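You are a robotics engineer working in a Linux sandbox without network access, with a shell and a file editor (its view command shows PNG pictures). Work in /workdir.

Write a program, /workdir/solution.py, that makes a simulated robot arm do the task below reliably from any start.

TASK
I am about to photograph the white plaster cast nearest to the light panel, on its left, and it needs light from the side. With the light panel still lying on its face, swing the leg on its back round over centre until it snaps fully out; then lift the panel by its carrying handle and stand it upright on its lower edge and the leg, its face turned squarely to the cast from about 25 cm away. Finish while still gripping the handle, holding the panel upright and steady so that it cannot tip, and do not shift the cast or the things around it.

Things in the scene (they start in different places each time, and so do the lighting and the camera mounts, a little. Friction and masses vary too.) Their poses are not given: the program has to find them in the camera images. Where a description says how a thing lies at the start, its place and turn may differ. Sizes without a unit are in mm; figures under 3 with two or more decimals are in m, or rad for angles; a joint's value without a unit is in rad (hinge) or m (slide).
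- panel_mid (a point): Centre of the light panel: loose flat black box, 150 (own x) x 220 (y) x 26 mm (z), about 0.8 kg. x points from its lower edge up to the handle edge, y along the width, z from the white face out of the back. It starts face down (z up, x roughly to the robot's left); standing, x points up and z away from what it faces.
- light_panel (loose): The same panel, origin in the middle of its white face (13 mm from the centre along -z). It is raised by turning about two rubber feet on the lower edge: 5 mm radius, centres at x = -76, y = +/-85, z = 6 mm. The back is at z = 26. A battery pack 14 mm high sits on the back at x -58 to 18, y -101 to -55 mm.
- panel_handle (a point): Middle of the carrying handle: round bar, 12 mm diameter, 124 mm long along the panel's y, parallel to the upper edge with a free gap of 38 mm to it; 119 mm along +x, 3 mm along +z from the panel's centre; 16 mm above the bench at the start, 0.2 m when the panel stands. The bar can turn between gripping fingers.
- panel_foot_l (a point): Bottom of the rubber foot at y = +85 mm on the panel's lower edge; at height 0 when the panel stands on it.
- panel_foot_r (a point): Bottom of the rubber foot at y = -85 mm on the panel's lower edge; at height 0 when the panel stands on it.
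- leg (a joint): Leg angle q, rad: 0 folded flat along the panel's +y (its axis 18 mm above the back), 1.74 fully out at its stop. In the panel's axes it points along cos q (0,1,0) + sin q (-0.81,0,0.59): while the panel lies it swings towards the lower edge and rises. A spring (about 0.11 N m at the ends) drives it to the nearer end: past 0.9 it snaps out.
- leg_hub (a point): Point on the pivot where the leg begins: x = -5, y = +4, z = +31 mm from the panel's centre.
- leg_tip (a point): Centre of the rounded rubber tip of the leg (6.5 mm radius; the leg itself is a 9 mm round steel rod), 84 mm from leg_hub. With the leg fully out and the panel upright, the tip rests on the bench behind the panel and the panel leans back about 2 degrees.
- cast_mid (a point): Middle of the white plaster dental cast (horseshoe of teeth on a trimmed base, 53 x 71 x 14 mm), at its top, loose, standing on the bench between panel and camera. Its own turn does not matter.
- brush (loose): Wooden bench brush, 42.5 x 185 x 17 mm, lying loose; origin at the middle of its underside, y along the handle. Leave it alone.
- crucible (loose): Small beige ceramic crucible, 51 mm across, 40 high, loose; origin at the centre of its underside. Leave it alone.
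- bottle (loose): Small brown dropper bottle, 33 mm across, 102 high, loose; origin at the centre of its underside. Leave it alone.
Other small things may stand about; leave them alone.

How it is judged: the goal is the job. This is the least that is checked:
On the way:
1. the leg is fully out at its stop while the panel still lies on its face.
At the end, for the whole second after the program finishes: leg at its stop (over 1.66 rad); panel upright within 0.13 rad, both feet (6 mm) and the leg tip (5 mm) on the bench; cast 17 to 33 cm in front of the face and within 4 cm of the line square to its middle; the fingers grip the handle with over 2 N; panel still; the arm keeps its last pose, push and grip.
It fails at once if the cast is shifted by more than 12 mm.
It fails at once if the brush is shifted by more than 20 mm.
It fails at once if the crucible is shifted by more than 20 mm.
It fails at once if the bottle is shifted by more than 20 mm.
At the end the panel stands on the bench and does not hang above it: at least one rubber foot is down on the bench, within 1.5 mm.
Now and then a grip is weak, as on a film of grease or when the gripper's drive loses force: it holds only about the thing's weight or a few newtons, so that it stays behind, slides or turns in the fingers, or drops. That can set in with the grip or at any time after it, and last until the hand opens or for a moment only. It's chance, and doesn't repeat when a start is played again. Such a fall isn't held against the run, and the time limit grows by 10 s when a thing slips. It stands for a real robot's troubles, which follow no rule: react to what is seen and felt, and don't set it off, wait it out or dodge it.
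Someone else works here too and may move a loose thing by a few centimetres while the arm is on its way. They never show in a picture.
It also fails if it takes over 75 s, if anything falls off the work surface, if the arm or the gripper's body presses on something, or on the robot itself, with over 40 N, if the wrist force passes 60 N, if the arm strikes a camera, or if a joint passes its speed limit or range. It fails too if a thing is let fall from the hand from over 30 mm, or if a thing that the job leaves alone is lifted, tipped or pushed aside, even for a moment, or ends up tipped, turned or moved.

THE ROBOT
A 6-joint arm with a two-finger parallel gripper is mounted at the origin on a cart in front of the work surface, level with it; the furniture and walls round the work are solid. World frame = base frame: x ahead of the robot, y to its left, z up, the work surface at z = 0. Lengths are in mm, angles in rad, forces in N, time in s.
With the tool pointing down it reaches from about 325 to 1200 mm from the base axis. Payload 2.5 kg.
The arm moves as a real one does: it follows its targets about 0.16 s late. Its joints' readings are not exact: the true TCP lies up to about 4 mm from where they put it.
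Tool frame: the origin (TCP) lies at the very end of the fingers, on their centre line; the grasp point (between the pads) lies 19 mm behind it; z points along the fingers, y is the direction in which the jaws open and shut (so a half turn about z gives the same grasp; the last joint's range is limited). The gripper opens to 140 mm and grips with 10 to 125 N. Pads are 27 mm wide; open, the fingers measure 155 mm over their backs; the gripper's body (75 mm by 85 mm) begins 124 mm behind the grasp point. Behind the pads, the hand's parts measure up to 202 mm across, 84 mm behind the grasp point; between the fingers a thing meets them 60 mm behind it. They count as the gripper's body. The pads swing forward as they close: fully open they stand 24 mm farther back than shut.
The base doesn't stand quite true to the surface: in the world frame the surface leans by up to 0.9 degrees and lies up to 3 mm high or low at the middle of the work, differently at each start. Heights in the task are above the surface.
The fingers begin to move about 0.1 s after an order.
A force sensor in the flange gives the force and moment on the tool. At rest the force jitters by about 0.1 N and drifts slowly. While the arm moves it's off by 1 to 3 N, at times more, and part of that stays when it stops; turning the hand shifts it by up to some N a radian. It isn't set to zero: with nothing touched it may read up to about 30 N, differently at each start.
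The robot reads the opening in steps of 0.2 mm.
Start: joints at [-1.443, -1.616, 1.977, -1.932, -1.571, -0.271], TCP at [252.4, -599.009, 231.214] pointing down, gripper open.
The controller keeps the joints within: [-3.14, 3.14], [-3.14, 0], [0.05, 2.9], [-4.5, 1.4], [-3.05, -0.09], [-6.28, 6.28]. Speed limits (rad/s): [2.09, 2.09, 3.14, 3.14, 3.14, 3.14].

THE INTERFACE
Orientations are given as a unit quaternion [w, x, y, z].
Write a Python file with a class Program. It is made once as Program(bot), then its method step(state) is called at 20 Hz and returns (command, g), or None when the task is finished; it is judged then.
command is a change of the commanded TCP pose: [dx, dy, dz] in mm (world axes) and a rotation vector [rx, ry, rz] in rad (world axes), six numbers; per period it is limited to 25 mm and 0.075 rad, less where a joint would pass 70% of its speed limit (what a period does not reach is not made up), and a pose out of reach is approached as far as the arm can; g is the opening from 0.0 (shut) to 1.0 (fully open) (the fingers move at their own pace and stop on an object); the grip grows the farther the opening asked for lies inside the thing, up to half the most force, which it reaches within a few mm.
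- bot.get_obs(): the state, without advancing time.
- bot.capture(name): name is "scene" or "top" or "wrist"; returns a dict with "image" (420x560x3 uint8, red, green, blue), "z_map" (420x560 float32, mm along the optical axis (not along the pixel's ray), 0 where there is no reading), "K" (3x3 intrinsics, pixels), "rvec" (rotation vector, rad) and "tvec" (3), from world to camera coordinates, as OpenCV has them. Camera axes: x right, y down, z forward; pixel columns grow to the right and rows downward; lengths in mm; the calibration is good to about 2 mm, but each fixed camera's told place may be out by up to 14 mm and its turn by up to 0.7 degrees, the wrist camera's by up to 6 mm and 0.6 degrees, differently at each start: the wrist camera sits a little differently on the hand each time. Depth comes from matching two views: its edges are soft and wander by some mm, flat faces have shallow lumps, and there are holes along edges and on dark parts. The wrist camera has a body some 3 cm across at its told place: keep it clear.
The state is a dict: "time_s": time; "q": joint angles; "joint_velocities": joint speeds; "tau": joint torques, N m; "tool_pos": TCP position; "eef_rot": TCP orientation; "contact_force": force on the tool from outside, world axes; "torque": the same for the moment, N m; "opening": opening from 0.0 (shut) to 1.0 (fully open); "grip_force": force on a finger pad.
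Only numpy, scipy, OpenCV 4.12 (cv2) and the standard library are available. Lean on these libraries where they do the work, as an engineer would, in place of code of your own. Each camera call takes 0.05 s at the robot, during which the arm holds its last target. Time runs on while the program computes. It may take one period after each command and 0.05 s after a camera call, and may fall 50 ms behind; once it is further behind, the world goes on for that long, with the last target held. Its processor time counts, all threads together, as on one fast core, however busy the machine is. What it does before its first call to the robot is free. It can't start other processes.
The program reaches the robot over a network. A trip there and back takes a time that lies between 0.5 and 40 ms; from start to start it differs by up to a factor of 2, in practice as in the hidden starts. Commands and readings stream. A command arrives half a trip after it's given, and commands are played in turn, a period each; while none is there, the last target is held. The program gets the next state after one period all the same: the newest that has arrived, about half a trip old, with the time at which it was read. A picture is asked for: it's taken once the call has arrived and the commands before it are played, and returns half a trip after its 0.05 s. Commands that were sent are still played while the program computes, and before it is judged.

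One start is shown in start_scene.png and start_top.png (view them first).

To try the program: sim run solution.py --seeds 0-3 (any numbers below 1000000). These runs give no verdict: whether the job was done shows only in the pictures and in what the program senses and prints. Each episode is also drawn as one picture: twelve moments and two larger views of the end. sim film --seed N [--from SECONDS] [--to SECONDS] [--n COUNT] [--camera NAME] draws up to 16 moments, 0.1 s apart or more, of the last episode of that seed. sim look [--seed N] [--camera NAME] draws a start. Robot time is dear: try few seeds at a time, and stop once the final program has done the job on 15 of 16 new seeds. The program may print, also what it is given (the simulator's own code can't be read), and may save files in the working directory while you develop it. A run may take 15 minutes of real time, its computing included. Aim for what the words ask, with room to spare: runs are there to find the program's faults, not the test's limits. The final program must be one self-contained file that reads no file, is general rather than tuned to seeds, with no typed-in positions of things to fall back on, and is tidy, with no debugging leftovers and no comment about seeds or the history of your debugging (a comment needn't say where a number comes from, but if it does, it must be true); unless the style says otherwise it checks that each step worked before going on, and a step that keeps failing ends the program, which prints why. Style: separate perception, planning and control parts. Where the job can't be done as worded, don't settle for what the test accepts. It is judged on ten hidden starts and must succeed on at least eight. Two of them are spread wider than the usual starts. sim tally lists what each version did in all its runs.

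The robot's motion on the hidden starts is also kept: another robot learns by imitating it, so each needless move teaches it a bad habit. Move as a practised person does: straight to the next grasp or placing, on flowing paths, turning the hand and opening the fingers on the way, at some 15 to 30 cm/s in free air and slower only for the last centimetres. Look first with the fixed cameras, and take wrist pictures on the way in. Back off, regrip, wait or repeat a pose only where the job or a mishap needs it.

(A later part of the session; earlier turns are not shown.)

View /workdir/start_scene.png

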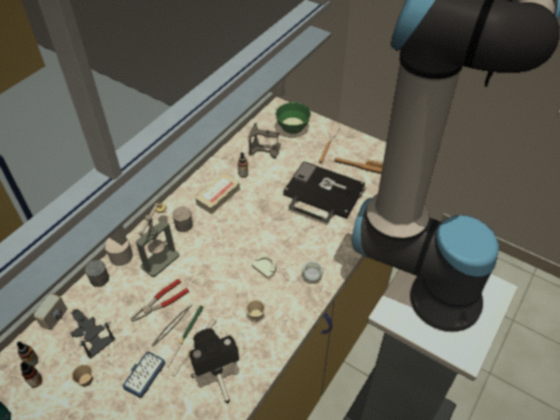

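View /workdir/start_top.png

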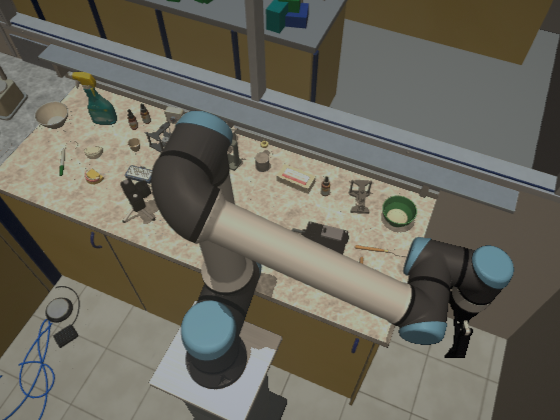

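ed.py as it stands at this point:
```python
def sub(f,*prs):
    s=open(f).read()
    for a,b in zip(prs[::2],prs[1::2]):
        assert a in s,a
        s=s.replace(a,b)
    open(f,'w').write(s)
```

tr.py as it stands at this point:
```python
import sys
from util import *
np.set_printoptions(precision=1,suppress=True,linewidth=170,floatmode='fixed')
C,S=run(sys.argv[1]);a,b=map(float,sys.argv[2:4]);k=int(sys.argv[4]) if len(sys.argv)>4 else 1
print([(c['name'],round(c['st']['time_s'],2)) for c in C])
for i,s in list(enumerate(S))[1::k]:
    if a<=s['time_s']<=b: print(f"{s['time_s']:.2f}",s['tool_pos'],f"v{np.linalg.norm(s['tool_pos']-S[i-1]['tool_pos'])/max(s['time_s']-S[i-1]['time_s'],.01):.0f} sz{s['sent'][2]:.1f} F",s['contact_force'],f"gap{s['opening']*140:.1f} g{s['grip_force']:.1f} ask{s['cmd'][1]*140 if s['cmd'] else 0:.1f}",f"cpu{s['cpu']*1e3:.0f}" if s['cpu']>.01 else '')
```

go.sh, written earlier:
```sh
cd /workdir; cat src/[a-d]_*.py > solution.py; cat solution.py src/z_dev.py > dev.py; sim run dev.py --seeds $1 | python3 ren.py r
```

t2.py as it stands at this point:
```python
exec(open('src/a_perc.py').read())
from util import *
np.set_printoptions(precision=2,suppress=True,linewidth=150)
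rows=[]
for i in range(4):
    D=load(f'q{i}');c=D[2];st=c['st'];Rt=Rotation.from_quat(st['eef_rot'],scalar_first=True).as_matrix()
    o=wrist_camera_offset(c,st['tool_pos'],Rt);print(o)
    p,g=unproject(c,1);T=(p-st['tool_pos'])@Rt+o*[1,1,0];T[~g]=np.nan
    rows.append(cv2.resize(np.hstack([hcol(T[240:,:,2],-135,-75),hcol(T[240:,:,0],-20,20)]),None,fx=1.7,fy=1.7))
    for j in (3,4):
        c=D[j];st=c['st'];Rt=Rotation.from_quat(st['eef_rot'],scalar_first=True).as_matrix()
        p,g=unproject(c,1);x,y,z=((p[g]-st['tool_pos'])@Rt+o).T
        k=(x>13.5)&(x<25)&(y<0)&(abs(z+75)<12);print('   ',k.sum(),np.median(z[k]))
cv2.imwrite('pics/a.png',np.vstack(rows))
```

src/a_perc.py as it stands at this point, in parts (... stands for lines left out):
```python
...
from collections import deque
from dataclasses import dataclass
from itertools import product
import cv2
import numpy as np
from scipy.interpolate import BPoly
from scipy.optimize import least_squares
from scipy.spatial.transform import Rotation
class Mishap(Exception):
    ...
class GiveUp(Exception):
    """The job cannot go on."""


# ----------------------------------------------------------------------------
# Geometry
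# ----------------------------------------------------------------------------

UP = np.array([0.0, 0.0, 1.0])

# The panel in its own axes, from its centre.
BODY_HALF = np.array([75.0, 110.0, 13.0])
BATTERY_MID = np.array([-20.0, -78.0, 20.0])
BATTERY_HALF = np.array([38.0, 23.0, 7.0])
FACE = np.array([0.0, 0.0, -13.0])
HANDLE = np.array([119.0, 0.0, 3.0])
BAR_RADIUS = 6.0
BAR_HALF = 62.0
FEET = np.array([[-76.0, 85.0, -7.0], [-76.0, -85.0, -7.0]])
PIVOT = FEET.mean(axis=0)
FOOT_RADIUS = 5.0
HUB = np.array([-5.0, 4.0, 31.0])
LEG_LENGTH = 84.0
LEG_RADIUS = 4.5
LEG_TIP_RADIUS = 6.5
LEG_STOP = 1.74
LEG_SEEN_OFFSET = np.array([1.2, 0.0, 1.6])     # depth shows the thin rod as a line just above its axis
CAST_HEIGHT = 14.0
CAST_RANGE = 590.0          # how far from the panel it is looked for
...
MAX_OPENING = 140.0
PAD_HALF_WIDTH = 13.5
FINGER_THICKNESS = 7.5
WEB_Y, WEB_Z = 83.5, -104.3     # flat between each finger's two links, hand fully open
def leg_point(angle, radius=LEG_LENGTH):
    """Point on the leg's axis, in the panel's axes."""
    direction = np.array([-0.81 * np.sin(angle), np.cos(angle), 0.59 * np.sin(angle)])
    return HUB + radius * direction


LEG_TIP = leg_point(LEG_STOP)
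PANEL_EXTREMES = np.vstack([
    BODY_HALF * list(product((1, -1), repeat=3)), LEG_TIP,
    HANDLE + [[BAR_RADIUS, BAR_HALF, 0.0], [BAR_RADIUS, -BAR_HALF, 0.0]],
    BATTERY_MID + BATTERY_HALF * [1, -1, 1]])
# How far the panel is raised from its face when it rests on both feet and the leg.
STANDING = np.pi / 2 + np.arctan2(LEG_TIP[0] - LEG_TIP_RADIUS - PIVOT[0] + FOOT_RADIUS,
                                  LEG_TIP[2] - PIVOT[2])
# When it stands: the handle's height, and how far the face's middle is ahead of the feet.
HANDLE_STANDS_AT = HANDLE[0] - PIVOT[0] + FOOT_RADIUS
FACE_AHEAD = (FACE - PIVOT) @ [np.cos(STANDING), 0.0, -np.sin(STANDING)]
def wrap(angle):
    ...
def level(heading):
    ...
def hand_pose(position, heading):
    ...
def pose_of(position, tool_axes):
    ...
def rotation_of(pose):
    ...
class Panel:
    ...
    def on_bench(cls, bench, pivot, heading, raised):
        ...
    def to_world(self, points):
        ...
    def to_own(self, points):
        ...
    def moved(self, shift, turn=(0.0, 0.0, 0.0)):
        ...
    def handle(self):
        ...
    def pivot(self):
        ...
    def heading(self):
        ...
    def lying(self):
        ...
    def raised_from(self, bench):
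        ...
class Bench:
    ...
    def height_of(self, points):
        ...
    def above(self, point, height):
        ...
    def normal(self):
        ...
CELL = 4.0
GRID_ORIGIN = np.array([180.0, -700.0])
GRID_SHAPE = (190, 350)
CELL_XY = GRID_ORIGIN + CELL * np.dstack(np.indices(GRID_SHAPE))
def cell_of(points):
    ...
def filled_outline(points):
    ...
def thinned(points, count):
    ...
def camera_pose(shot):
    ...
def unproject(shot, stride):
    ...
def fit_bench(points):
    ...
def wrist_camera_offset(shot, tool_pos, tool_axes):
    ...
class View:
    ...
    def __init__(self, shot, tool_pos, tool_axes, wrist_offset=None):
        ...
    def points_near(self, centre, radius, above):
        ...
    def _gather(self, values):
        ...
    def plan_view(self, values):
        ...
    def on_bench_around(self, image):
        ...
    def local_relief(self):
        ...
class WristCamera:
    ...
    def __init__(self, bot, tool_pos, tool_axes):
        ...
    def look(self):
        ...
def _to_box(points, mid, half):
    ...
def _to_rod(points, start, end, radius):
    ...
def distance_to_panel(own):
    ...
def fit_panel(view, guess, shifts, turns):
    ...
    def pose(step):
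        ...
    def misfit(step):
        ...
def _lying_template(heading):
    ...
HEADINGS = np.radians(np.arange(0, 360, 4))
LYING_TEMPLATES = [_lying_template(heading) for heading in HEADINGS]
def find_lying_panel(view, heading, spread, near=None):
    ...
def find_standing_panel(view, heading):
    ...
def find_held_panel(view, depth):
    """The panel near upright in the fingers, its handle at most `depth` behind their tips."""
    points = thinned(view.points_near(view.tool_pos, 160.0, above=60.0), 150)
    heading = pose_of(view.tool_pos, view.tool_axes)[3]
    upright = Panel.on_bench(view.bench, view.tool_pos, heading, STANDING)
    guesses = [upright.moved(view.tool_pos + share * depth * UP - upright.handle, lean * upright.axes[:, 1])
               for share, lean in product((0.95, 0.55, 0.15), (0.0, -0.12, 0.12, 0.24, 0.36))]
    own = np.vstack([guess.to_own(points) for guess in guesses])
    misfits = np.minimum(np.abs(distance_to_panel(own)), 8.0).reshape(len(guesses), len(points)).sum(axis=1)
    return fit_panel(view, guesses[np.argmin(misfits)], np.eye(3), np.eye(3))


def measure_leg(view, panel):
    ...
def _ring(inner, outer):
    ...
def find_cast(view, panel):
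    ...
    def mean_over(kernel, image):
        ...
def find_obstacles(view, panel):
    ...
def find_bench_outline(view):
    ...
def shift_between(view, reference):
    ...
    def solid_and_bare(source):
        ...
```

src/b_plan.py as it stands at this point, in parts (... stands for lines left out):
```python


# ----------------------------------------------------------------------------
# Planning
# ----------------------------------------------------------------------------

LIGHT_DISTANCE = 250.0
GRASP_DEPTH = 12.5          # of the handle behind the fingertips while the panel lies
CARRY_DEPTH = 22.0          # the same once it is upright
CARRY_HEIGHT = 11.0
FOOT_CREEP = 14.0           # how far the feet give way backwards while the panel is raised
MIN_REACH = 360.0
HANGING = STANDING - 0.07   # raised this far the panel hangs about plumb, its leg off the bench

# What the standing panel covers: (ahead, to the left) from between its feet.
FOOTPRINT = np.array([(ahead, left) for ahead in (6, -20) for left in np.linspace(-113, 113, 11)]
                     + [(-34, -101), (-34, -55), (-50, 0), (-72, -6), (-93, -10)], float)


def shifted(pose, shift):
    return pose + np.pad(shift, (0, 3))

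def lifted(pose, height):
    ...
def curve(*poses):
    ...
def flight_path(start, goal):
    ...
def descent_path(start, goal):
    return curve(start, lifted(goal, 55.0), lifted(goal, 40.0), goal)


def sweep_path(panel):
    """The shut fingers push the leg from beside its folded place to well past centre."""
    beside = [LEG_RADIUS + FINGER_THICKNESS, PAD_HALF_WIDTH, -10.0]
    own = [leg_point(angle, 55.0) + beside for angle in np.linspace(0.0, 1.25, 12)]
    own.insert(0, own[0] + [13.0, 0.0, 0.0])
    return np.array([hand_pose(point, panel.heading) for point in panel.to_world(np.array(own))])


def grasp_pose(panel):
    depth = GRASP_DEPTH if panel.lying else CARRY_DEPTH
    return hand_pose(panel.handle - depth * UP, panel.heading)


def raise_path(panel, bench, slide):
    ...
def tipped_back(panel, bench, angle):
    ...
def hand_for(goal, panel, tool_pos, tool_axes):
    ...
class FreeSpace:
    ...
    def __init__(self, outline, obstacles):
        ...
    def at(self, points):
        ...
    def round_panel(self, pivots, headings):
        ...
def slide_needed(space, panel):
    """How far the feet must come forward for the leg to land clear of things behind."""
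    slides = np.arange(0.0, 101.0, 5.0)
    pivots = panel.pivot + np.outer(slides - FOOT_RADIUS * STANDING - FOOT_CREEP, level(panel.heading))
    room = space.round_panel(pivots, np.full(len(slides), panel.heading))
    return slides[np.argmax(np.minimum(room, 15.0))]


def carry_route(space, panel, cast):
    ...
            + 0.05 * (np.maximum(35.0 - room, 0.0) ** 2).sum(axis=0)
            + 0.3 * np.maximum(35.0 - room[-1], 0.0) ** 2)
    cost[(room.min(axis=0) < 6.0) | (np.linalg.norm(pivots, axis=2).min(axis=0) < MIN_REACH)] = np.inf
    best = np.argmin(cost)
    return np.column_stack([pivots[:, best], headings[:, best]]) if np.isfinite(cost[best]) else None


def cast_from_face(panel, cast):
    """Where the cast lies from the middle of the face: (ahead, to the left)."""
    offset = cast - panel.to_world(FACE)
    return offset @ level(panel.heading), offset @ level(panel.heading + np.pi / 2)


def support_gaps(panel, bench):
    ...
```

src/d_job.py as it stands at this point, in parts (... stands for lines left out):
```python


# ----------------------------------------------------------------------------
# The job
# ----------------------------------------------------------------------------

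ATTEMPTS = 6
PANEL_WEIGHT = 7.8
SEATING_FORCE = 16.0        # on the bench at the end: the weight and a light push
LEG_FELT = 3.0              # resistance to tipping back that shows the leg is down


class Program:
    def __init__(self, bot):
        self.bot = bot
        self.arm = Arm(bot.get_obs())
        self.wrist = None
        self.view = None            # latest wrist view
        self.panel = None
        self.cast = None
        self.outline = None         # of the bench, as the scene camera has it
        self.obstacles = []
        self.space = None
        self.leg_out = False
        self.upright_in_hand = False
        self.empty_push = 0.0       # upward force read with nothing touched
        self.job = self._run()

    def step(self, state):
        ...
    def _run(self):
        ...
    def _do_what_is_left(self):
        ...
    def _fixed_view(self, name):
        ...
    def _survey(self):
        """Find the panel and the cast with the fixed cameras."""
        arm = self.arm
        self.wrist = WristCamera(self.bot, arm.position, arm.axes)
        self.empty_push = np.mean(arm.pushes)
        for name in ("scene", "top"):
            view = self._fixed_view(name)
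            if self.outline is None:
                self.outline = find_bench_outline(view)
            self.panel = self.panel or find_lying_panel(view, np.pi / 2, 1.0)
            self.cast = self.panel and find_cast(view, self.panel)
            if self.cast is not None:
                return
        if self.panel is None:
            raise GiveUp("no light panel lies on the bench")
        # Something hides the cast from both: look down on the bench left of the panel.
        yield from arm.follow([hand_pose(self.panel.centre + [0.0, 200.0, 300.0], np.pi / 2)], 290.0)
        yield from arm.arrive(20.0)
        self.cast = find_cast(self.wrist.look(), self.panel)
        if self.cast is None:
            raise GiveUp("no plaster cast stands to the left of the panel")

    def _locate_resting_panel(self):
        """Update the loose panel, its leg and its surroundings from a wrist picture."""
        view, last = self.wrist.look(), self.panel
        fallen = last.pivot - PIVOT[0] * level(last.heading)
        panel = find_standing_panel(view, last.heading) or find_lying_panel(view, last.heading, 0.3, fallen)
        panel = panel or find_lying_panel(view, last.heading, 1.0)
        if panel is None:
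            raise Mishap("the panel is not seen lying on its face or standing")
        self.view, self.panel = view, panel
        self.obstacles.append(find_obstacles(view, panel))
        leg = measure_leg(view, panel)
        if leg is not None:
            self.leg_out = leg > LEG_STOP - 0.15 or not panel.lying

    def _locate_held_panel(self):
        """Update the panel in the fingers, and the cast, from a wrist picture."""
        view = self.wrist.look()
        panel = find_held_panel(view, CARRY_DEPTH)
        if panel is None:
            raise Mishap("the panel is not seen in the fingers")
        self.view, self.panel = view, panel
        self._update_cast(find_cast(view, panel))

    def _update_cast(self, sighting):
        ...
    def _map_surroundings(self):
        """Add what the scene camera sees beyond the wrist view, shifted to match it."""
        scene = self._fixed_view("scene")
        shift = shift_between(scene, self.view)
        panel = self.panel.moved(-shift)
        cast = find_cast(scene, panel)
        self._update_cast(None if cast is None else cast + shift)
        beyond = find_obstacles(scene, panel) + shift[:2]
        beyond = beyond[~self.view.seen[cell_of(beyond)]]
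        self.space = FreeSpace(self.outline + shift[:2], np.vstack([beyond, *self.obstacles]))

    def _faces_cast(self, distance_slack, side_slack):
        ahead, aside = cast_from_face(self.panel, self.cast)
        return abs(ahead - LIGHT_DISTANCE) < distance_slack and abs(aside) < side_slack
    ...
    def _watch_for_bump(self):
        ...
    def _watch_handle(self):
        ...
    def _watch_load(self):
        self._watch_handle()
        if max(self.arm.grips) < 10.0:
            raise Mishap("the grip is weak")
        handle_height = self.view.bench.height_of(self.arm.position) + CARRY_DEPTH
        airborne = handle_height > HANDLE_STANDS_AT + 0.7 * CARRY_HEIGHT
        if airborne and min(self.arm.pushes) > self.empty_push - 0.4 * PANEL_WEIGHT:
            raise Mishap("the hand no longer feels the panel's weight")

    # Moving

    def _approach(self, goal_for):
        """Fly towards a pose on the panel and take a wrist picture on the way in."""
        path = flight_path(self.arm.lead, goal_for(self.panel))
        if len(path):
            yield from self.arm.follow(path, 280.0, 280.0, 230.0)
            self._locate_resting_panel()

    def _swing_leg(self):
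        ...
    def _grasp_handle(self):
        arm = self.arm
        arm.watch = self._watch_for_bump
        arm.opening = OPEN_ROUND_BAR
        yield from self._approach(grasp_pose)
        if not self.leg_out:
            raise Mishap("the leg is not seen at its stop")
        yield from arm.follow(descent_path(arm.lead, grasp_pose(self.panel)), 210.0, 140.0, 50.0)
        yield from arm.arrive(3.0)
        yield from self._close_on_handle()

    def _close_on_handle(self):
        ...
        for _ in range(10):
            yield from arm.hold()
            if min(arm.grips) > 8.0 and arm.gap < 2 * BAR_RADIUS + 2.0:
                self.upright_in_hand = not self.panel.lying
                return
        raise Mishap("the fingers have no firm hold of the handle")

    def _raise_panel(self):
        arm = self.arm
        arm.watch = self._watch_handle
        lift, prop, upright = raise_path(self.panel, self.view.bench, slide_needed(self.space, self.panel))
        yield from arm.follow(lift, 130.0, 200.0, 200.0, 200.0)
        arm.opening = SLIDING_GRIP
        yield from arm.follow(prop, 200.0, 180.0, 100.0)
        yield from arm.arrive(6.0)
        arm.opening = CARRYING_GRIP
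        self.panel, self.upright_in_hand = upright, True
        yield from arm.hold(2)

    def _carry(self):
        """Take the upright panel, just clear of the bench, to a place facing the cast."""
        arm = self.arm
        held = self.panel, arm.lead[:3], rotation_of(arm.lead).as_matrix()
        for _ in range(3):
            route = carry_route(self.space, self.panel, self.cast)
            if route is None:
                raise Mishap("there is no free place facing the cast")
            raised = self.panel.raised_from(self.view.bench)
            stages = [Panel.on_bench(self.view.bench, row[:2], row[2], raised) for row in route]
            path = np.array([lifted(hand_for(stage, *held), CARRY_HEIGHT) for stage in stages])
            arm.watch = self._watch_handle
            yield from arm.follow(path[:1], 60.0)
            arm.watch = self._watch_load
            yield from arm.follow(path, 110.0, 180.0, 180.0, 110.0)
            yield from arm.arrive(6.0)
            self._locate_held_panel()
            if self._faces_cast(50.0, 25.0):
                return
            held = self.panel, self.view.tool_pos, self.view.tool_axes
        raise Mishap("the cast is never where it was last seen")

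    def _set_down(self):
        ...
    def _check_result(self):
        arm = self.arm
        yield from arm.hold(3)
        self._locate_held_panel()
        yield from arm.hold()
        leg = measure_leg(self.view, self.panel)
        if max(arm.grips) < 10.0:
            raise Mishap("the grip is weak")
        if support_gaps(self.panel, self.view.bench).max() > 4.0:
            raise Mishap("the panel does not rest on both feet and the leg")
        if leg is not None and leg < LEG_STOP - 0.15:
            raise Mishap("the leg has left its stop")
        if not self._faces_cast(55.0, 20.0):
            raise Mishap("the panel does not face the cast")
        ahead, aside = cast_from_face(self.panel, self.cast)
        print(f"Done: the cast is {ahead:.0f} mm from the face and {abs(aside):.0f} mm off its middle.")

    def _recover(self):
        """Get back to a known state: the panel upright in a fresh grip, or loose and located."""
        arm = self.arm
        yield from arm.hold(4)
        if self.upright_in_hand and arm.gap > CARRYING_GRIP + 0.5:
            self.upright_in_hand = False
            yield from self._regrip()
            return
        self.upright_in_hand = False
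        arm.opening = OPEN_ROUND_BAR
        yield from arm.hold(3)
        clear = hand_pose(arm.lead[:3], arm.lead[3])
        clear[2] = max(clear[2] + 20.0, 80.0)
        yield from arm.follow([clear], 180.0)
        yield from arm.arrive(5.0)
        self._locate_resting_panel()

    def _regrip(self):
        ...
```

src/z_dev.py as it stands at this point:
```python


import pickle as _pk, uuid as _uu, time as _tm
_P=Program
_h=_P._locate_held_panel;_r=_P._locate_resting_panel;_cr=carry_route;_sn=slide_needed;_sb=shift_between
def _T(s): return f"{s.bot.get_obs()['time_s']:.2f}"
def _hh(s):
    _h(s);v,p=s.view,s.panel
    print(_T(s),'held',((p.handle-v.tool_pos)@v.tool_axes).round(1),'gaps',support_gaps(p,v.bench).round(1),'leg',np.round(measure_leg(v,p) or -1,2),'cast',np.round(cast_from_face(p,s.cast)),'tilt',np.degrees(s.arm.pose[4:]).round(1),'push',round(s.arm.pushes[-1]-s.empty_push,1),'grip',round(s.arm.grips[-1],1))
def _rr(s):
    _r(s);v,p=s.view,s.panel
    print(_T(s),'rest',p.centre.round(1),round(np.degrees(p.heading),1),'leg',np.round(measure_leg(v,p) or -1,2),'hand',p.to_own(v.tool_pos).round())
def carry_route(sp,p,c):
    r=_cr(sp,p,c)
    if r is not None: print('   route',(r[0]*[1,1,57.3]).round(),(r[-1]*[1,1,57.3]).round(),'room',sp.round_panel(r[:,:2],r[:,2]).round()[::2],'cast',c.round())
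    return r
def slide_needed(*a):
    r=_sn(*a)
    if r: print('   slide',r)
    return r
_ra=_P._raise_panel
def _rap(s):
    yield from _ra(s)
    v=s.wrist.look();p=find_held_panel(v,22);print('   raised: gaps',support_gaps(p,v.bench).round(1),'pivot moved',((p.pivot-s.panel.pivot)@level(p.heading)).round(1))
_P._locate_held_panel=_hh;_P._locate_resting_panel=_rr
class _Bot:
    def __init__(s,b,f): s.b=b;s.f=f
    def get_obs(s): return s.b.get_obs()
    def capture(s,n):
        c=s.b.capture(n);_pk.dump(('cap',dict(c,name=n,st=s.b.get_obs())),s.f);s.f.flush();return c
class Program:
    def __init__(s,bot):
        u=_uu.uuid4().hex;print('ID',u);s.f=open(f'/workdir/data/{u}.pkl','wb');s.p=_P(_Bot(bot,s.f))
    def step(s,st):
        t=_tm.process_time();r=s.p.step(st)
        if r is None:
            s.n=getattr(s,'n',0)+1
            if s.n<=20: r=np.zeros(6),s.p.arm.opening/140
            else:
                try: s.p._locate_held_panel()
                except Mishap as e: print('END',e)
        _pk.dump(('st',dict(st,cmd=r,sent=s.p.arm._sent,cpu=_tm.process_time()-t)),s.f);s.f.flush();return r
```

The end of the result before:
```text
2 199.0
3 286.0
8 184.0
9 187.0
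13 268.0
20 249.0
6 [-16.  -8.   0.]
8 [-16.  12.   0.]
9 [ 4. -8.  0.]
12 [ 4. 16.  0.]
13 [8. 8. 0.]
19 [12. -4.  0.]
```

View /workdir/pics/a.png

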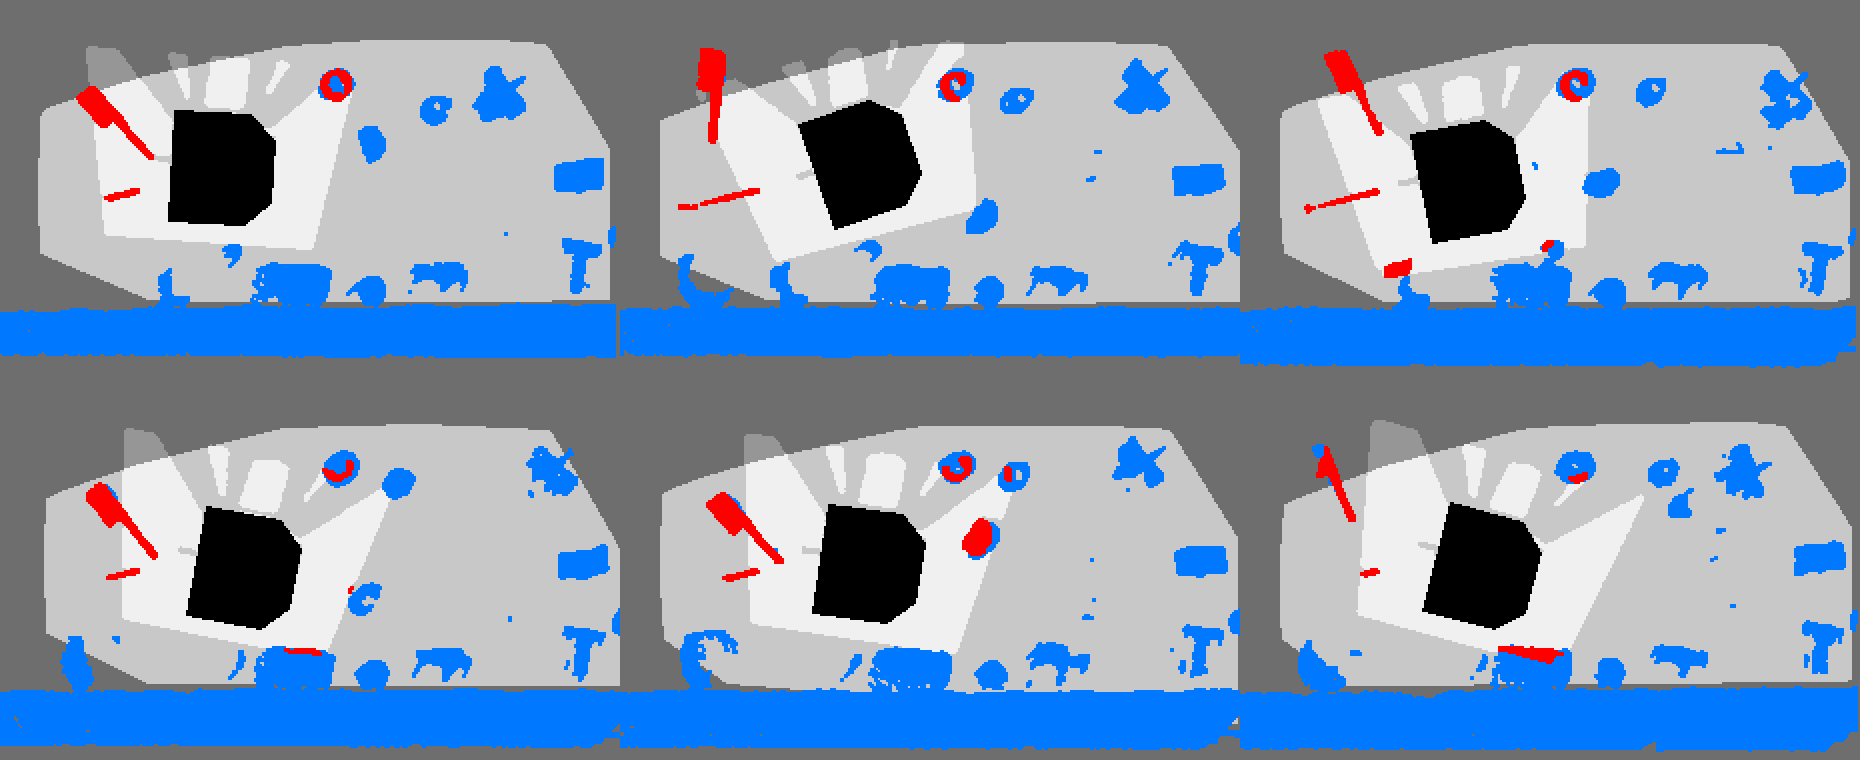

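```bash
cd /workdir; python3 - <<'E'
from ed import sub
sub('src/a_perc.py','''    BODY_HALF * list(product((1, -1), repeat=3)), LEG_TIP,
''','''    BODY_HALF * list(product((1, -1), repeat=3)), FEET - [FOOT_RADIUS, 0.0, 0.0], KNOBS, LEG_TIP,
''','FACE = np','KNOBS = np.array([[-65.0, 119.0, 0.0], [-15.0, 119.0, 0.0]])\nFACE = np',
'''    return fit_panel(view, guesses[np.argmin(misfits)], np.eye(3), np.eye(3))
''','''    panel = fit_panel(view, guesses[np.argmin(misfits)], np.eye(3), np.eye(3))
    return panel if panel and support_gaps(panel, view.bench).min() > -6.0 else None
''')
s=open('src/b_plan.py').read();a=s.index('def cast_from_face');tail=s[a:];open('src/b_plan.py','w').write(s[:a].rstrip()+'\n')
sub('src/a_perc.py','''# ----------------------------------------------------------------------------
# Perception''',tail+'''

# ----------------------------------------------------------------------------
# Perception''')
sub('src/b_plan.py','''    return curve(start, lifted(goal, 55.0), lifted(goal, 40.0), goal)
''','''    """Bends down to just above the goal, where the fingers are still clear of the panel."""
    return curve(start, lifted(goal, 62.0), lifted(goal, 32.0))
''','leg_point(angle, 55.0)','leg_point(angle, 60.0)','np.linspace(-113, 113, 11)','np.linspace(-110, 119, 11)','np.minimum(room, 15.0)','np.minimum(room, 20.0)')
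s=open('src/d_job.py').read()
a=s.index('    def _approach');b=s.index('    def _raise_panel')
s=s[:a]+'''    def _fly_towards(self, goal_for):
        """Fly towards a pose on the panel and take a wrist picture on the way in."""
        path = flight_path(self.arm.lead, goal_for(self.panel))
        if len(path):
            yield from self.arm.follow(path, 280.0, 280.0, 230.0)
            self._locate_resting_panel()

    def _descend_to(self, goal_for):
        """Come down onto a pose on the panel, with a last look in case it has been moved."""
        arm = self.arm
        for _ in range(3):
            aimed = goal_for(self.panel)
            yield from arm.follow(descent_path(arm.lead, aimed), 220.0, 130.0)
            self._locate_resting_panel()
            goal = goal_for(self.panel)
            if np.linalg.norm(goal[:3] - aimed[:3]) < 7.0:
                yield from arm.follow([lifted(goal, 20.0), goal], 130.0, 60.0)
                return
        raise Mishap("the panel does not stay in place")

    def _swing_leg(self):
        arm = self.arm
        arm.opening, arm.watch = 0.0, self._watch_for_bump
        yield from self._fly_towards(sweep_start)
        yield from self._descend_to(sweep_start)
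        yield from arm.follow(sweep_path(self.panel), 75.0, 125.0)

    def _grasp_handle(self):
        arm = self.arm
        arm.opening, arm.watch = OPEN_ROUND_BAR, self._watch_for_bump
        yield from self._fly_towards(grasp_pose)
        if not self.leg_out:
            raise Mishap("the leg is not seen at its stop")
        yield from self._descend_to(grasp_pose)
        yield from arm.arrive(3.0)
        yield from self._close_on_handle()

    def _close_on_handle(self):
        arm = self.arm
        self.empty_push = np.mean(arm.pushes)
        arm.watch = None
        for _ in range(2):
            arm.opening = TURNING_GRIP if self.panel.lying else CARRYING_GRIP
            yield from arm.hold()
            if self.space is None:
                self._map_surroundings()        # while the fingers close
            for _ in range(8):
                yield from arm.hold()
                if min(arm.grips) > FIRM_FORCE and arm.gap < 2 * BAR_RADIUS + 2.0:
                    self.upright_in_hand = not self.panel.lying
                    return
            arm.opening = OPEN_ROUND_BAR
            yield from arm.hold(4)
        raise Mishap("the fingers get no firm hold of the handle")

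'''+s[b:]
open('src/d_job.py','w').write(s)
sub('src/b_plan.py','def grasp_pose','''def sweep_start(panel):
    return sweep_path(panel)[0]


def grasp_pose''')
sub('src/d_job.py','''        if max(self.arm.grips) < 10.0:
            raise Mishap("the grip is weak")
        handle_height''','''        if max(self.arm.grips) < max(0.92 * self.lifting_grip, FIRM_FORCE):
            raise Mishap("the grip is fading")      # as it does when the bar slides towards the tips
        handle_height''','''        if max(arm.grips) < 10.0:''','''        if max(arm.grips) < FIRM_FORCE:''',
'PANEL_WEIGHT = 7.8\n','PANEL_WEIGHT = 7.8\nFIRM_FORCE = 8.0            # least pad force of a sound grip\n',
'''            arm.watch = self._watch_load
''','''            arm.watch, self.lifting_grip = self._watch_load, min(arm.grips)
''','''        self.job = self._run()''','''        self.lifting_grip = 0.0     # pad force as the panel left the bench
        self.job = self._run()''',
'''        self.outline = None         # of the bench, as the scene camera has it
        self.obstacles = []
''','''        self.outline = None         # of the bench, as the scene camera has it
        self.far_obstacles = []     # likewise
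        self.obstacles = []         # from the wrist views
        self.seen_close = np.zeros(GRID_SHAPE, bool)
''','''        for name in ("scene", "top"):
            view = self._fixed_view(name)
            if self.outline is None:
                self.outline = find_bench_outline(view)
            self.panel = self.panel or find_lying_panel(view, np.pi / 2, 1.0)
            self.cast = self.panel and find_cast(view, self.panel)
            if self.cast is not None:
                return
        if self.panel is None:
            raise GiveUp("no light panel lies on the bench")
''','''        scene = self._fixed_view("scene")
        self.panel = find_lying_panel(scene, LEFT, 1.0) or find_lying_panel(self._fixed_view("top"), LEFT, 1.0)
        if self.panel is None:
            raise GiveUp("no light panel lies on the bench")
        self.outline = find_bench_outline(scene)
        self.far_obstacles = find_obstacles(scene, self.panel)
        self.cast = find_cast(scene, self.panel)
        if self.cast is None:
            self.cast = find_cast(self._fixed_view("top"), self.panel)
        if self.cast is not None:
            return
''','[0.0, 200.0, 300.0], np.pi / 2)','[0.0, 200.0, 300.0], LEFT)','self.far_obstacles = []     #','self.far_obstacles = None   #',
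'''        self.obstacles.append(find_obstacles(view, panel))
''','''        self.obstacles.append(find_obstacles(view, panel))
        self.seen_close |= view.seen
''','''        beyond = find_obstacles(scene, panel) + shift[:2]
        beyond = beyond[~self.view.seen[cell_of(beyond)]]
''','''        beyond = np.vstack([self.far_obstacles, find_obstacles(scene, panel)]) + shift[:2]
        beyond = beyond[~self.seen_close[cell_of(beyond)]]
''','''        self._update_cast(find_cast(view, panel))
''','''        if view.seen[cell_of(self.cast)]:
            self._update_cast(find_cast(view, panel))
''','''        arm.opening = OPEN_ROUND_BAR
        yield from arm.hold(3)
        clear''','''        if arm.opening > 0.0:
            arm.opening = OPEN_ROUND_BAR
        clear''')
sub('src/a_perc.py','UP = np.array([0.0, 0.0, 1.0])\n',"UP = np.array([0.0, 0.0, 1.0])\nLEFT = np.pi / 2            # heading of the robot's left\n")
sub('src/z_dev.py','_P._locate_held_panel=_hh;','''def shift_between(*a):
    r=_sb(*a);print('   shift',r);return r
_P._locate_held_panel=_hh;''')
E
bash go.sh 8-9 | grep -v drawn;  bash go.sh 15-18 | grep -v drawn; python3 tr.py 15 0 12 2 | cut -c1-110
```

```text
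seed 8: ran (13.68 s, 0.06 s of it while the program computed)
  peaks (forces smoothed over 0.04 s; joint_speed as a share of its limit): {'wrist_N': 12.79, 'joint_speed': 0.37}; upsets: ['light_panel was moved 16 mm at 2.2 s']
  printed:
    2.22 rest [496.4 -80.2  14.9] 99.6 leg 0.06 hand [-71. 106. 139.]
    2.72 rest [504.2 -67.7  15.4] 99.6 leg 0.06 hand [-9. 88. 87.]
    2.97 rest [504.5 -67.5  15.6] 99.7 leg 0.05 hand [ 8. 86. 64.]
    4.78 rest [505.7 -68.2  15.9] 102.1 leg 1.74 hand [28. 21. 69.]
    5.17 rest [505.5 -67.9  16.4] 101.0 leg 1.77 hand [98.  5. 55.]
       shift [-16.  12.   0.]
       slide 10.0
       route [ 522. -154.  101.] [533. -63.  72.] room [24. 40. 54. 46. 44. 39.] cast [612. 178.   0.]
    9.53 held [  1.8   0.6 -19.3] gaps [ 8.6  7.5 11.9] leg 1.74 cast [238.  -1.] tilt [-0.1 -0.1] push -7.4 grip 21.3
    11.28 held [  2.3   0.4 -19.6] gaps [ 0.4 -0.5 -0.7] leg 1.74 cast [241.   4.] tilt [-0.2 -0.5] push 8.4 grip 22.7
    Done: the cast is 241 mm from the face and 4 mm off its middle.
    12.38 held [  1.5   0.4 -19.6] gaps [ 0.2 -0.5 -0.4] leg 1.74 cast [241.   2.] tilt [-0.2 -0.6] push 9.8 grip 22.9
seed 9: ran (13.45 s, 0.06 s of it while the program computed)
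  peaks (forces smoothed over 0.04 s; joint_speed as a share of its limit): {'wrist_N': 14.99, 'joint_speed': 0.24}; upsets: ['light_panel was moved 22 mm at 2.2 s']
  printed:
    2.27 rest [558.6 -93.5  15.8] 99.0 leg 0.06 hand [-44. 130. 127.]
    2.67 rest [ 539.6 -103.1   16. ] 99.4 leg 0.05 hand [15. 71. 88.]
    2.98 rest [ 539.2 -103.3   16.1] 99.9 leg 0.03 hand [25. 63. 63.]
    4.78 rest [ 538.7 -101.8   15.8] 99.9 leg 1.75 hand [22. 21. 70.]
    5.18 rest [ 538.1 -102.3   15.9] 99.3 leg 1.78 hand [97.  5. 56.]
       shift [ 8. -8.  0.]
       slide 50.0
       route [ 546. -149.   99.] [559. -77.  93.] room [24. 40. 52. 68. 74. 64.] cast [546. 176.   0.]
    9.34 held [  1.    0.2 -19.7] gaps [ 8.5  7.4 12.5] leg 1.76 cast [246.  -1.] tilt [0. 0.] push -9.2 grip 21.4
    11.04 held [  1.7   0.2 -20.1] gaps [ 0.7 -0.5 -0.7] leg 1.75 cast [247.   3.] tilt [ 0.1 -0.3] push 9.3 grip 23.0
    Done: the cast is 247 mm from the face and 3 mm off its middle.
    12.15 held [  1.9   0.3 -20. ] gaps [ 0.3 -0.6 -0.6] leg 1.75 cast [246.   4.] tilt [ 0.1 -0.3] push 10.1 grip 23.1
2 run
seed 15: ran (13.42 s, 0.07 s of it while the program computed)
  peaks (forces smoothed over 0.04 s; joint_speed as a share of its limit): {'wrist_N': 16.63, 'joint_speed': 0.25}
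  printed:
    2.43 rest [529.  -66.5  12.1] 74.4 leg 0.06 hand [-74.  92. 118.]
    2.84 rest [528.2 -66.5  11.9] 74.3 leg 0.06 hand [-3. 83. 83.]
    4.64 rest [527.9 -66.1  12.4] 74.8 leg 1.74 hand [24. 21. 70.]
    5.05 rest [527.7 -66.1  12.3] 73.9 leg 1.76 hand [100.   5.  55.]
       shift [8. 8. 0.]
       route [ 501. -160.   74.] [514. -97.  78.] room [48. 60. 66. 72. 79. 77.] cast [568. 151.   0.]
    9.16 held [  1.9   0.3 -21.3] gaps [10.5  8.1 11.2] leg 1.74 cast [242.  -2.] tilt [0.1 0. ] push -8.0 grip 21.8
    11.01 held [  1.7   0.2 -21.4] gaps [ 0.6 -0.1 -0.1] leg 1.75 cast [237.   7.] tilt [-1.  -0.5] push 7.4 grip 23.2
    Done: the cast is 237 mm from the face and 7 mm off its middle.
    12.12 held [  1.8   0.1 -21.4] gaps [ 0.6 -0.1  0. ] leg 1.75 cast [237.   7.] tilt [-1.  -0.5] push 8.8 grip 23.3
seed 16: ran (13.39 s, 0.06 s of it while the program computed)
  peaks (forces smoothed over 0.04 s; joint_speed as a share of its limit): {'wrist_N': 13.43, 'joint_speed': 0.26}; upsets: ['light_panel was moved 20 mm at 1.9 s']
  printed:
    2.42 rest [551.6 -67.9  18.5] 84.0 leg 0.06 hand [-55. 118. 116.]
    2.83 rest [551.7 -67.3  18.8] 84.2 leg 0.05 hand [ 6. 92. 82.]
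    4.62 rest [552.6 -66.   19.1] 85.5 leg 1.73 hand [23. 22. 69.]
    5.03 rest [552.5 -66.2  19.4] 84.1 leg 1.76 hand [97.  6. 56.]
       shift [ 0. -8.  0.]
       slide 15.0
       route [ 544. -148.   84.] [552. -75.  84.] room [24. 36. 52. 52. 44. 40.] cast [578. 177.   0.]
    9.24 held [ -0.4   0.4 -19.6] gaps [ 8.5  7.2 12. ] leg 1.76 cast [243.   2.] tilt [0.  0.1] push -7.2 grip 21.4
    10.99 held [ -0.3   0.3 -19.9] gaps [ 0.  -0.8 -1. ] leg 1.75 cast [242.   2.] tilt [ 0.  -0.4] push 9.6 grip 22.9
    Done: the cast is 242 mm from the face and 2 mm off its middle.
    12.09 held [  0.    0.3 -19.8] gaps [-0.1 -0.8 -0.9] leg 1.74 cast [241.   3.] tilt [ 0.  -0.4] push 10.1 grip 23.0
seed 17: ran (13.69 s, 0.06 s of it while the program computed)
  peaks (forces smoothed over 0.04 s; joint_speed as a share of its limit): {'wrist_N': 14.98, 'joint_speed': 0.25}
  printed:
    2.22 rest [ 512.  -121.1   15.4] 84.8 leg 0.07 hand [-55.  89. 135.]
    2.62 rest [ 511.5 -120.8   15.7] 84.7 leg 0.07 hand [ 5. 76. 92.]
    4.42 rest [ 510.8 -118.9   15.9] 85.9 leg 1.75 hand [23. 20. 70.]
    4.83 rest [ 510.9 -119.6   16.3] 84.5 leg 1.77 hand [98.  5. 56.]
       shift [-16.  -4.   0.]
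       slide 55.0
       route [ 507. -162.   85.] [471.   2.  95.] room [24. 55. 64. 67. 67. 66.] cast [449. 255.   0.]
    9.58 held [ -0.4   0.6 -19.3] gaps [ 7.7  6.2 12.1] leg 1.76 cast [242.  -9.] tilt [-0.  0.] push -9.2 grip 21.3
    11.29 held [ -0.1   0.5 -19.7] gaps [-0.3 -0.7 -0.6] leg 1.75 cast [241.   2.] tilt [ 0.1 -0.4] push 7.3 grip 22.8
    Done: the cast is 241 mm from the face and 2 mm off its middle.
    12.39 held [  0.7   0.4 -19.7] gaps [-0.2 -0.8 -0.6] leg 1.75 cast [241.   3.] tilt [ 0.  -0.5] push 8.5 grip 22.9
seed 18: ran (14.38 s, 0.06 s of it while the program computed)
  peaks (forces smoothed over 0.04 s; joint_speed as a share of its limit): {'wrist_N': 13.21, 'joint_speed': 0.23}; upsets: ['light_panel was moved 35 mm at 2.0 s']
  printed:
    2.22 rest [ 555.5 -114.5   18. ] 75.3 leg 0.07 hand [-89. 112. 122.]
    2.77 rest [ 554.8 -114.6   18.2] 75.4 leg 0.04 hand [ 0. 86. 80.]
    4.58 rest [ 555.1 -112.5   18.2] 75.8 leg 1.75 hand [24. 20. 71.]
    4.97 rest [ 555.8 -113.2   18.2] 75.3 leg 1.75 hand [97.  5. 56.]
       shift [4. 4. 0.]
       slide 10.0
       route [ 534. -198.   75.] [566.  46.  76.] room [23. 35. 68. 65. 38. 34.] cast [625. 293.   0.]
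    10.28 held [  1.1   0.1 -20.1] gaps [ 8.4  6.7 11.7] leg 1.76 cast [240.   0.] tilt [0.  0.1] push -8.5 grip 21.5
    11.98 held [  1.7   0.1 -20.3] gaps [-0.6 -1.  -0.9] leg 1.75 cast [240.   2.] tilt [-0.1 -0.4] push 6.3 grip 22.9
    Done: the cast is 240 mm from the face and 2 mm off its middle.
    13.08 held [  2.4   0.2 -20.4] gaps [-0.5 -1.  -0.9] leg 1.75 cast [240.   3.] tilt [-0.1 -0.4] push 8.0 grip 23.0
4 run
[('wrist', 0.05), ('scene', 0.11), ('wrist', 2.43), ('wrist', 2.84), ('wrist', 4.64), ('wrist', 5.05), ('scene
0.23 [ 252.4 -599.0  231.2] v0 sz230.9 F [-1.1 -1.3  2.2] gap139.9 g0.0 ask0.0 
0.33 [ 253.2 -596.7  231.1] v37 sz229.9 F [-1.8 -2.3  1.9] gap130.1 g0.0 ask0.0 
0.43 [ 256.4 -587.5  230.6] v121 sz228.0 F [-1.9 -2.0  1.1] gap105.1 g0.0 ask0.0 
0.53 [ 262.7 -569.7  229.7] v211 sz225.3 F [-2.1 -2.5  2.6] gap80.2 g0.0 ask0.0 
0.63 [ 271.0 -546.4  227.9] v256 sz222.1 F [-0.9 -0.5  2.7] gap55.2 g0.0 ask0.0 
0.73 [ 279.8 -521.1  225.5] v272 sz218.5 F [-1.7 -1.1  2.6] gap30.1 g0.0 ask0.0 
0.83 [ 288.9 -495.1  222.4] v277 sz214.6 F [-2.2 -0.5  1.7] gap5.1 g0.0 ask0.0 
0.93 [ 298.0 -469.0  218.8] v279 sz210.3 F [-0.7 -0.7  2.5] gap0.0 g0.0 ask0.0 
1.03 [ 307.0 -442.9  214.9] v279 sz205.7 F [-1.8 -1.7  2.2] gap0.0 g0.0 ask0.0 
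1.13 [ 316.1 -416.8  210.6] v279 sz200.8 F [-1.7 -0.6  2.2] gap0.0 g0.0 ask0.0 
1.23 [ 325.1 -390.8  206.1] v279 sz195.6 F [-2.0 -0.3  2.2] gap0.0 g0.0 ask0.0 
1.33 [ 334.1 -364.8  201.1] v279 sz190.1 F [-1.9 -1.2  2.2] gap0.0 g0.0 ask0.0 
1.43 [ 343.1 -338.9  195.9] v279 sz184.3 F [-3.2 -1.3  1.4] gap0.0 g0.0 ask0.0 
1.53 [ 352.0 -313.3  190.4] v276 sz178.2 F [-1.5 -1.3  2.3] gap0.0 g0.0 ask0.0 
1.63 [ 360.8 -288.0  184.6] v273 sz171.8 F [-2.3 -1.6  1.7] gap0.0 g0.0 ask0.0 
1.73 [ 369.4 -263.2  178.5] v269 sz165.2 F [-2.2 -0.8  2.7] gap0.0 g0.0 ask0.0 
1.83 [ 377.8 -238.8  172.1] v264 sz158.1 F [-2.5 -1.3  2.3] gap0.0 g0.0 ask0.0 
1.93 [ 386.0 -215.0  165.4] v260 sz150.7 F [-3.0 -0.9  2.6] gap0.0 g0.0 ask0.0 
2.03 [ 394.1 -191.7  158.3] v255 sz142.7 F [-3.3 -1.4  2.5] gap0.0 g0.0 ask0.0 
2.13 [ 401.9 -169.0  150.9] v251 sz134.2 F [-3.6 -0.5  1.9] gap0.0 g0.0 ask0.0 
2.23 [ 409.6 -146.8  142.9] v247 sz124.8 F [-2.9 -1.2  2.3] gap0.0 g0.0 ask0.0 
2.33 [ 417.0 -125.3  134.3] v242 sz114.4 F [-3.9 -1.5  1.4] gap0.0 g0.0 ask0.0 
2.48 [426.8 -96.1 120.8] v215 sz105.0 F [-3.1 -0.7  2.0] gap0.0 g0.0 ask0.0 
2.58 [432.4 -81.1 113.5] v181 sz96.2 F [-4.5 -1.4  3.0] gap0.0 g0.0 ask0.0 
2.68 [439.6 -64.8 105.3] v199 sz86.0 F [-3.2 -1.1  2.5] gap0.0 g0.0 ask0.0 
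2.78 [447.4 -49.6  96.4] v189 sz73.1 F [-3.7 -0.1  2.1] gap0.0 g0.0 ask0.0 cpu56
2.94 [455.4 -34.6  82.3] v109 sz60.6 F [-3.2 -0.8  3.1] gap0.0 g0.0 ask0.0 
3.04 [458.0 -30.1  72.4] v114 sz50.4 F [-3.5 -1.2  2.8] gap0.0 g0.0 ask0.0 
3.14 [458.9 -27.9  61.4] v110 sz41.8 F [-3.2 -1.0  2.0] gap0.0 g0.0 ask0.0 
3.24 [459.1 -27.1  51.5] v97 sz36.1 F [-3.8 -0.2  1.9] gap0.0 g0.0 ask0.0 
3.34 [458.8 -27.5  43.2] v77 sz33.9 F [-3.9 -0.4  2.5] gap0.0 g0.0 ask0.0 
3.44 [458.0 -29.9  37.7] v58 sz36.0 F [-3.3  0.2  2.4] gap0.0 g0.0 ask0.0 
3.54 [456.7 -34.9  35.8] v58 sz40.1 F [-4.0 -0.6  1.8] gap0.0 g0.0 ask0.0 
3.64 [455.4 -41.1  37.0] v66 sz45.1 F [-4.5  4.9  5.2] gap-0.0 g2.4 ask0.0 
3.74 [454.9 -48.1  40.5] v82 sz50.2 F [-5.0  3.6  4.9] gap-0.0 g1.9 ask0.0 
3.84 [455.4 -55.7  44.9] v89 sz55.0 F [-5.9  2.3  2.3] gap-0.0 g1.5 ask0.0 
3.94 [457.4 -63.6  49.7] v97 sz59.4 F [-6.0  0.7  2.6] gap-0.0 g0.9 ask0.0 
4.04 [461.1 -71.7  54.4] v102 sz63.1 F [-5.5  0.7  3.2] gap-0.0 g0.8 ask0.0 
4.14 [466.7 -79.6  58.8] v109 sz68.7 F [-6.3 -1.0  3.2] gap-0.0 g0.7 ask36.0 
4.24 [474.2 -84.7  63.3] v100 sz75.8 F [-4.3 -1.4  1.5] gap10.0 g0.1 ask36.0 
4.34 [483.8 -81.9  69.0] v129 sz82.5 F [-3.7 -3.7  2.0] gap34.2 g0.0 ask36.0 
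4.44 [495.2 -68.9  75.7] v205 sz85.8 F [-3.7 -2.7  2.6] gap36.0 g0.0 ask36.0 
4.54 [507.7 -49.4  81.3] v246 sz85.7 F [-4.2 -1.9  1.7] gap36.0 g0.0 ask36.0 
4.69 [525.0 -18.7  85.1] v228 sz81.0 F [-3.0 -0.8  3.1] gap36.0 g0.0 ask36.0 
4.79 [533.7  -2.4  84.2] v188 sz71.3 F [-3.3 -1.3  2.5] gap36.0 g0.0 ask36.0 
4.89 [542.6  14.4  79.4] v196 sz58.1 F [-2.6 -1.3  3.5] gap36.0 g0.0 ask36.0 
4.99 [550.1  28.9  70.3] v184 sz44.1 F [-3.1 -1.0  3.0] gap36.0 g0.0 ask36.0 cpu56
5.15 [556.3  42.2  54.1] v109 sz31.5 F [-3.9 -0.8  3.1] gap36.0 g0.0 ask36.0 
5.25 [558.4  45.8  43.6] v115 sz21.4 F [-3.3 -1.2  2.5] gap36.0 g0.0 ask36.0 
5.35 [559.6  47.4  32.5] v111 sz12.9 F [-2.7 -1.5  2.5] gap36.0 g0.0 ask36.0 
5.45 [560.3  47.9  22.5] v97 sz7.2 F [-3.5 -0.9  2.5] gap36.0 g0.0 ask36.0 
5.55 [560.5  48.1  14.3] v77 sz4.7 F [-3.7 -0.6  2.2] gap36.0 g0.0 ask36.0 
5.65 [560.5  48.1   8.7] v49 sz4.7 F [-3.4 -0.9  2.0] gap36.0 g0.0 ask36.0 
5.75 [560.5  48.2   6.0] v21 sz4.7 F [-4.0 -1.2  2.6] gap36.0 g0.0 ask10.5 cpu52
5.90 [560.6  48.2   4.9] v4 sz4.7 F [-3.7 -1.2  2.4] gap13.7 g0.0 ask10.5 
6.00 [560.7  47.9   4.9] v0 sz6.1 F [-9.2 -4.3 11.1] gap11.1 g13.7 ask10.5 
6.10 [560.5  47.8   5.1] v4 sz13.2 F [-3.7 -4.4 -1.6] gap10.9 g13.0 ask10.5 
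6.20 [560.2  47.6   7.6] v36 sz26.9 F [-2.6 -1.3 -2.1] gap10.9 g13.0 ask10.5 
6.30 [559.9  46.6  15.1] v90 sz43.7 F [-2.2  2.1 -1.8] gap10.9 g13.1 ask10.5 
6.40 [559.3  44.0  27.7] v140 sz61.7 F [-1.9  2.6 -1.7] gap10.9 g13.0 ask10.5 
6.50 [558.3  39.6  43.5] v171 sz79.7 F [-2.4  3.3 -1.3] gap10.9 g12.9 ask10.5 
6.60 [556.8  33.3  60.8] v189 sz96.9 F [-2.3  4.0  0.4] gap10.9 g12.8 ask10.5 
6.70 [554.7  25.1  78.4] v197 sz112.9 F [-1.8  3.9  1.7] gap10.9 g12.7 ask10.5 
6.80 [552.1  15.1  95.5] v200 sz127.6 F [-2.5  5.2  1.4] gap10.9 g12.7 ask11.4 
6.90 [549.0   3.6 111.5] v200 sz140.7 F [-2.3  6.0  4.4] gap10.9 g12.7 ask11.4 
7.00 [545.6  -9.3 126.4] v199 sz152.0 F [-2.3  8.6  8.2] gap11.4 g6.7 ask11.4 
7.10 [541.9 -23.2 139.8] v196 sz160.9 F [-1.0 12.5 13.4] gap11.4 g7.4 ask11.4 
7.20 [537.9 -38.2 151.2] v193 sz167.3 F [-1.0  9.2 13.1] gap11.4 g7.3 ask11.4 
7.30 [533.4 -54.2 160.2] v187 sz171.6 F [-2.3  7.3 13.9] gap11.4 g7.4 ask11.4 
7.40 [528.8 -70.6 166.8] v182 sz174.5 F [-1.8  5.5 13.1] gap11.4 g7.6 ask11.4 
7.50 [524.1 -86.9 171.5] v174 sz176.3 F [-2.5  4.5 13.5] gap11.4 g7.8 ask11.4 
7.60 [ 519.6 -102.6  174.7] v163 sz177.1 F [-2.7  2.8 14.1] gap11.5 g8.1 ask11.4 
7.70 [ 515.3 -117.2  176.7] v150 sz177.2 F [-3.4  1.9 14.1] gap11.5 g8.2 ask11.4 
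7.80 [ 511.5 -130.7  177.7] v137 sz176.7 F [-3.8  0.8 14.9] gap11.5 g8.4 ask11.4 
7.90 [ 507.9 -142.9  178.0] v125 sz176.3 F [-3.7 -0.8 15.3] gap11.5 g8.5 ask11.4 
8.00 [ 504.9 -153.3  177.8] v101 sz176.0 F [-4.8 -0.9 15.7] gap11.5 g8.6 ask11.4 
8.10 [ 502.8 -160.4  177.4] v64 sz176.0 F [-4.5 -2.0 14.7] gap11.5 g8.6 ask9.8 
8.20 [ 501.8 -163.8  177.2] v27 sz176.5 F [-3.5 -2.0 14.1] gap11.5 g8.6 ask9.8 cpu14
8.30 [ 501.4 -165.0  177.3] v9 sz179.3 F [-2.8 -1.9 11.7] gap10.6 g22.8 ask9.8 
8.40 [ 500.9 -164.9  177.7] v9 sz183.7 F [-0.8 -1.9 -1.0] gap10.6 g22.1 ask9.8 
8.50 [ 500.1 -164.1  179.3] v25 sz186.6 F [-3.7 -1.3 -6.7] gap10.6 g21.8 ask9.8 
8.60 [ 500.6 -161.4  182.5] v49 sz187.4 F [-4.6 -1.8 -6.4] gap10.6 g21.8 ask9.8 
8.70 [ 502.5 -153.8  185.0] v96 sz187.7 F [-3.9 -3.0 -6.3] gap10.6 g21.8 ask9.8 
8.80 [ 505.4 -140.7  186.2] v145 sz187.9 F [-4.0 -2.3 -6.5] gap10.6 g21.8 ask9.8 
8.90 [ 508.7 -125.6  186.7] v153 sz188.0 F [-3.8 -0.6 -6.0] gap10.6 g21.8 ask9.8 
9.00 [ 511.3 -113.3  187.0] v115 sz188.0 F [-3.2  0.2 -6.0] gap10.6 g21.8 ask9.8 
9.10 [ 512.7 -106.1  187.1] v59 sz187.6 F [-3.5  0.0 -6.1] gap10.6 g21.8 ask9.8 cpu62
9.26 [ 513.5 -102.7  187.1] v10 sz185.4 F [-3.6 -1.5 -5.9] gap10.6 g21.8 ask9.8 
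9.36 [ 513.6 -102.2  186.3] v12 sz182.5 F [-3.7 -1.3 -6.3] gap10.6 g21.8 ask9.8 
9.46 [ 513.7 -102.0  184.4] v22 sz180.5 F [-4.1 -1.1 -6.0] gap10.6 g21.8 ask9.8 
9.56 [ 513.6 -101.9  182.0] v24 sz179.5 F [-3.9 -1.0 -6.3] gap10.6 g21.8 ask9.8 
9.66 [ 513.6 -101.9  180.1] v16 sz178.5 F [-4.2 -1.0 -6.5] gap10.6 g21.8 ask9.8 
9.76 [ 513.6 -101.9  178.9] v12 sz177.5 F [-2.8 -1.7 -3.1] gap10.6 g22.1 ask9.8 
9.86 [ 514.2 -102.2  178.4] v7 sz178.1 F [-1.3 -1.7  1.7] gap10.6 g22.5 ask9.8 
9.96 [ 514.3 -102.5  178.3] v3 sz178.0 F [-1.3 -1.7  2.7] gap10.6 g22.6 ask9.8 
10.06 [ 514.1 -103.1  178.3] v8 sz177.9 F [-0.2 -1.5  2.7] gap10.6 g22.6 ask9.8 
10.16 [ 513.8 -104.2  178.2] v13 sz177.8 F [-0.8 -1.6  2.9] gap10.6 g22.6 ask9.8 
10.26 [ 513.5 -105.6  178.1] v15 sz177.6 F [-0.2 -1.2  3.4] gap10.6 g22.6 ask9.8 
10.36 [ 513.2 -107.0  178.0] v14 sz177.5 F [-0.9 -1.2  2.8] gap10.6 g22.6 ask9.8 
10.46 [ 512.8 -108.4  177.9] v14 sz177.4 F [-0.6 -1.2  3.3] gap10.6 g22.6 ask9.8 
10.56 [ 512.5 -109.8  177.8] v14 sz177.3 F [-1.5 -1.1  4.5] gap10.6 g22.7 ask9.8 
10.66 [ 512.2 -111.1  177.7] v14 sz177.2 F [-1.4 -0.7  4.0] gap10.6 g22.7 ask9.8 
10.76 [ 511.9 -112.4  177.6] v13 sz177.1 F [-1.2  1.1  4.9] gap10.6 g22.8 ask9.8 
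10.86 [ 511.7 -113.5  177.5] v11 sz177.0 F [-3.2  5.5  9.2] gap10.6 g23.2 ask9.8 
10.96 [ 511.8 -113.4  177.4] v5 sz177.0 F [-4.5  4.5  9.3] gap10.6 g23.2 ask9.8 cpu41
11.11 [ 511.9 -113.0  177.4] v2 sz177.0 F [-6.5  3.5 10.4] gap10.6 g23.3 ask9.8 
11.21 [ 512.0 -113.0  177.4] v0 sz177.0 F [-6.5  3.1 10.8] gap10.6 g23.3 ask9.8 
11.31 [ 512.0 -112.9  177.4] v0 sz177.0 F [-6.7  2.9 10.9] gap10.6 g23.3 ask9.8 
11.41 [ 512.0 -112.9  177.4] v0 sz177.0 F [-6.8  3.0 10.6] gap10.6 g23.3 ask9.8 
11.51 [ 512.0 -112.9  177.4] v0 sz177.0 F [-6.7  2.7 10.8] gap10.6 g23.3 ask9.8 
11.61 [ 512.0 -112.9  177.4] v0 sz177.0 F [-6.8  3.0 10.8] gap10.6 g23.3 ask9.8 
11.71 [ 512.0 -112.9  177.4] v0 sz177.0 F [-6.8  3.2 10.5] gap10.6 g23.3 ask9.8 
11.81 [ 512.0 -112.9  177.4] v0 sz177.0 F [-7.0  2.7 10.6] gap10.6 g23.3 ask9.8 
11.91 [ 512.0 -112.9  177.4] v0 sz177.0 F [-6.8  2.8 10.9] gap10.6 g23.3 ask9.8
```

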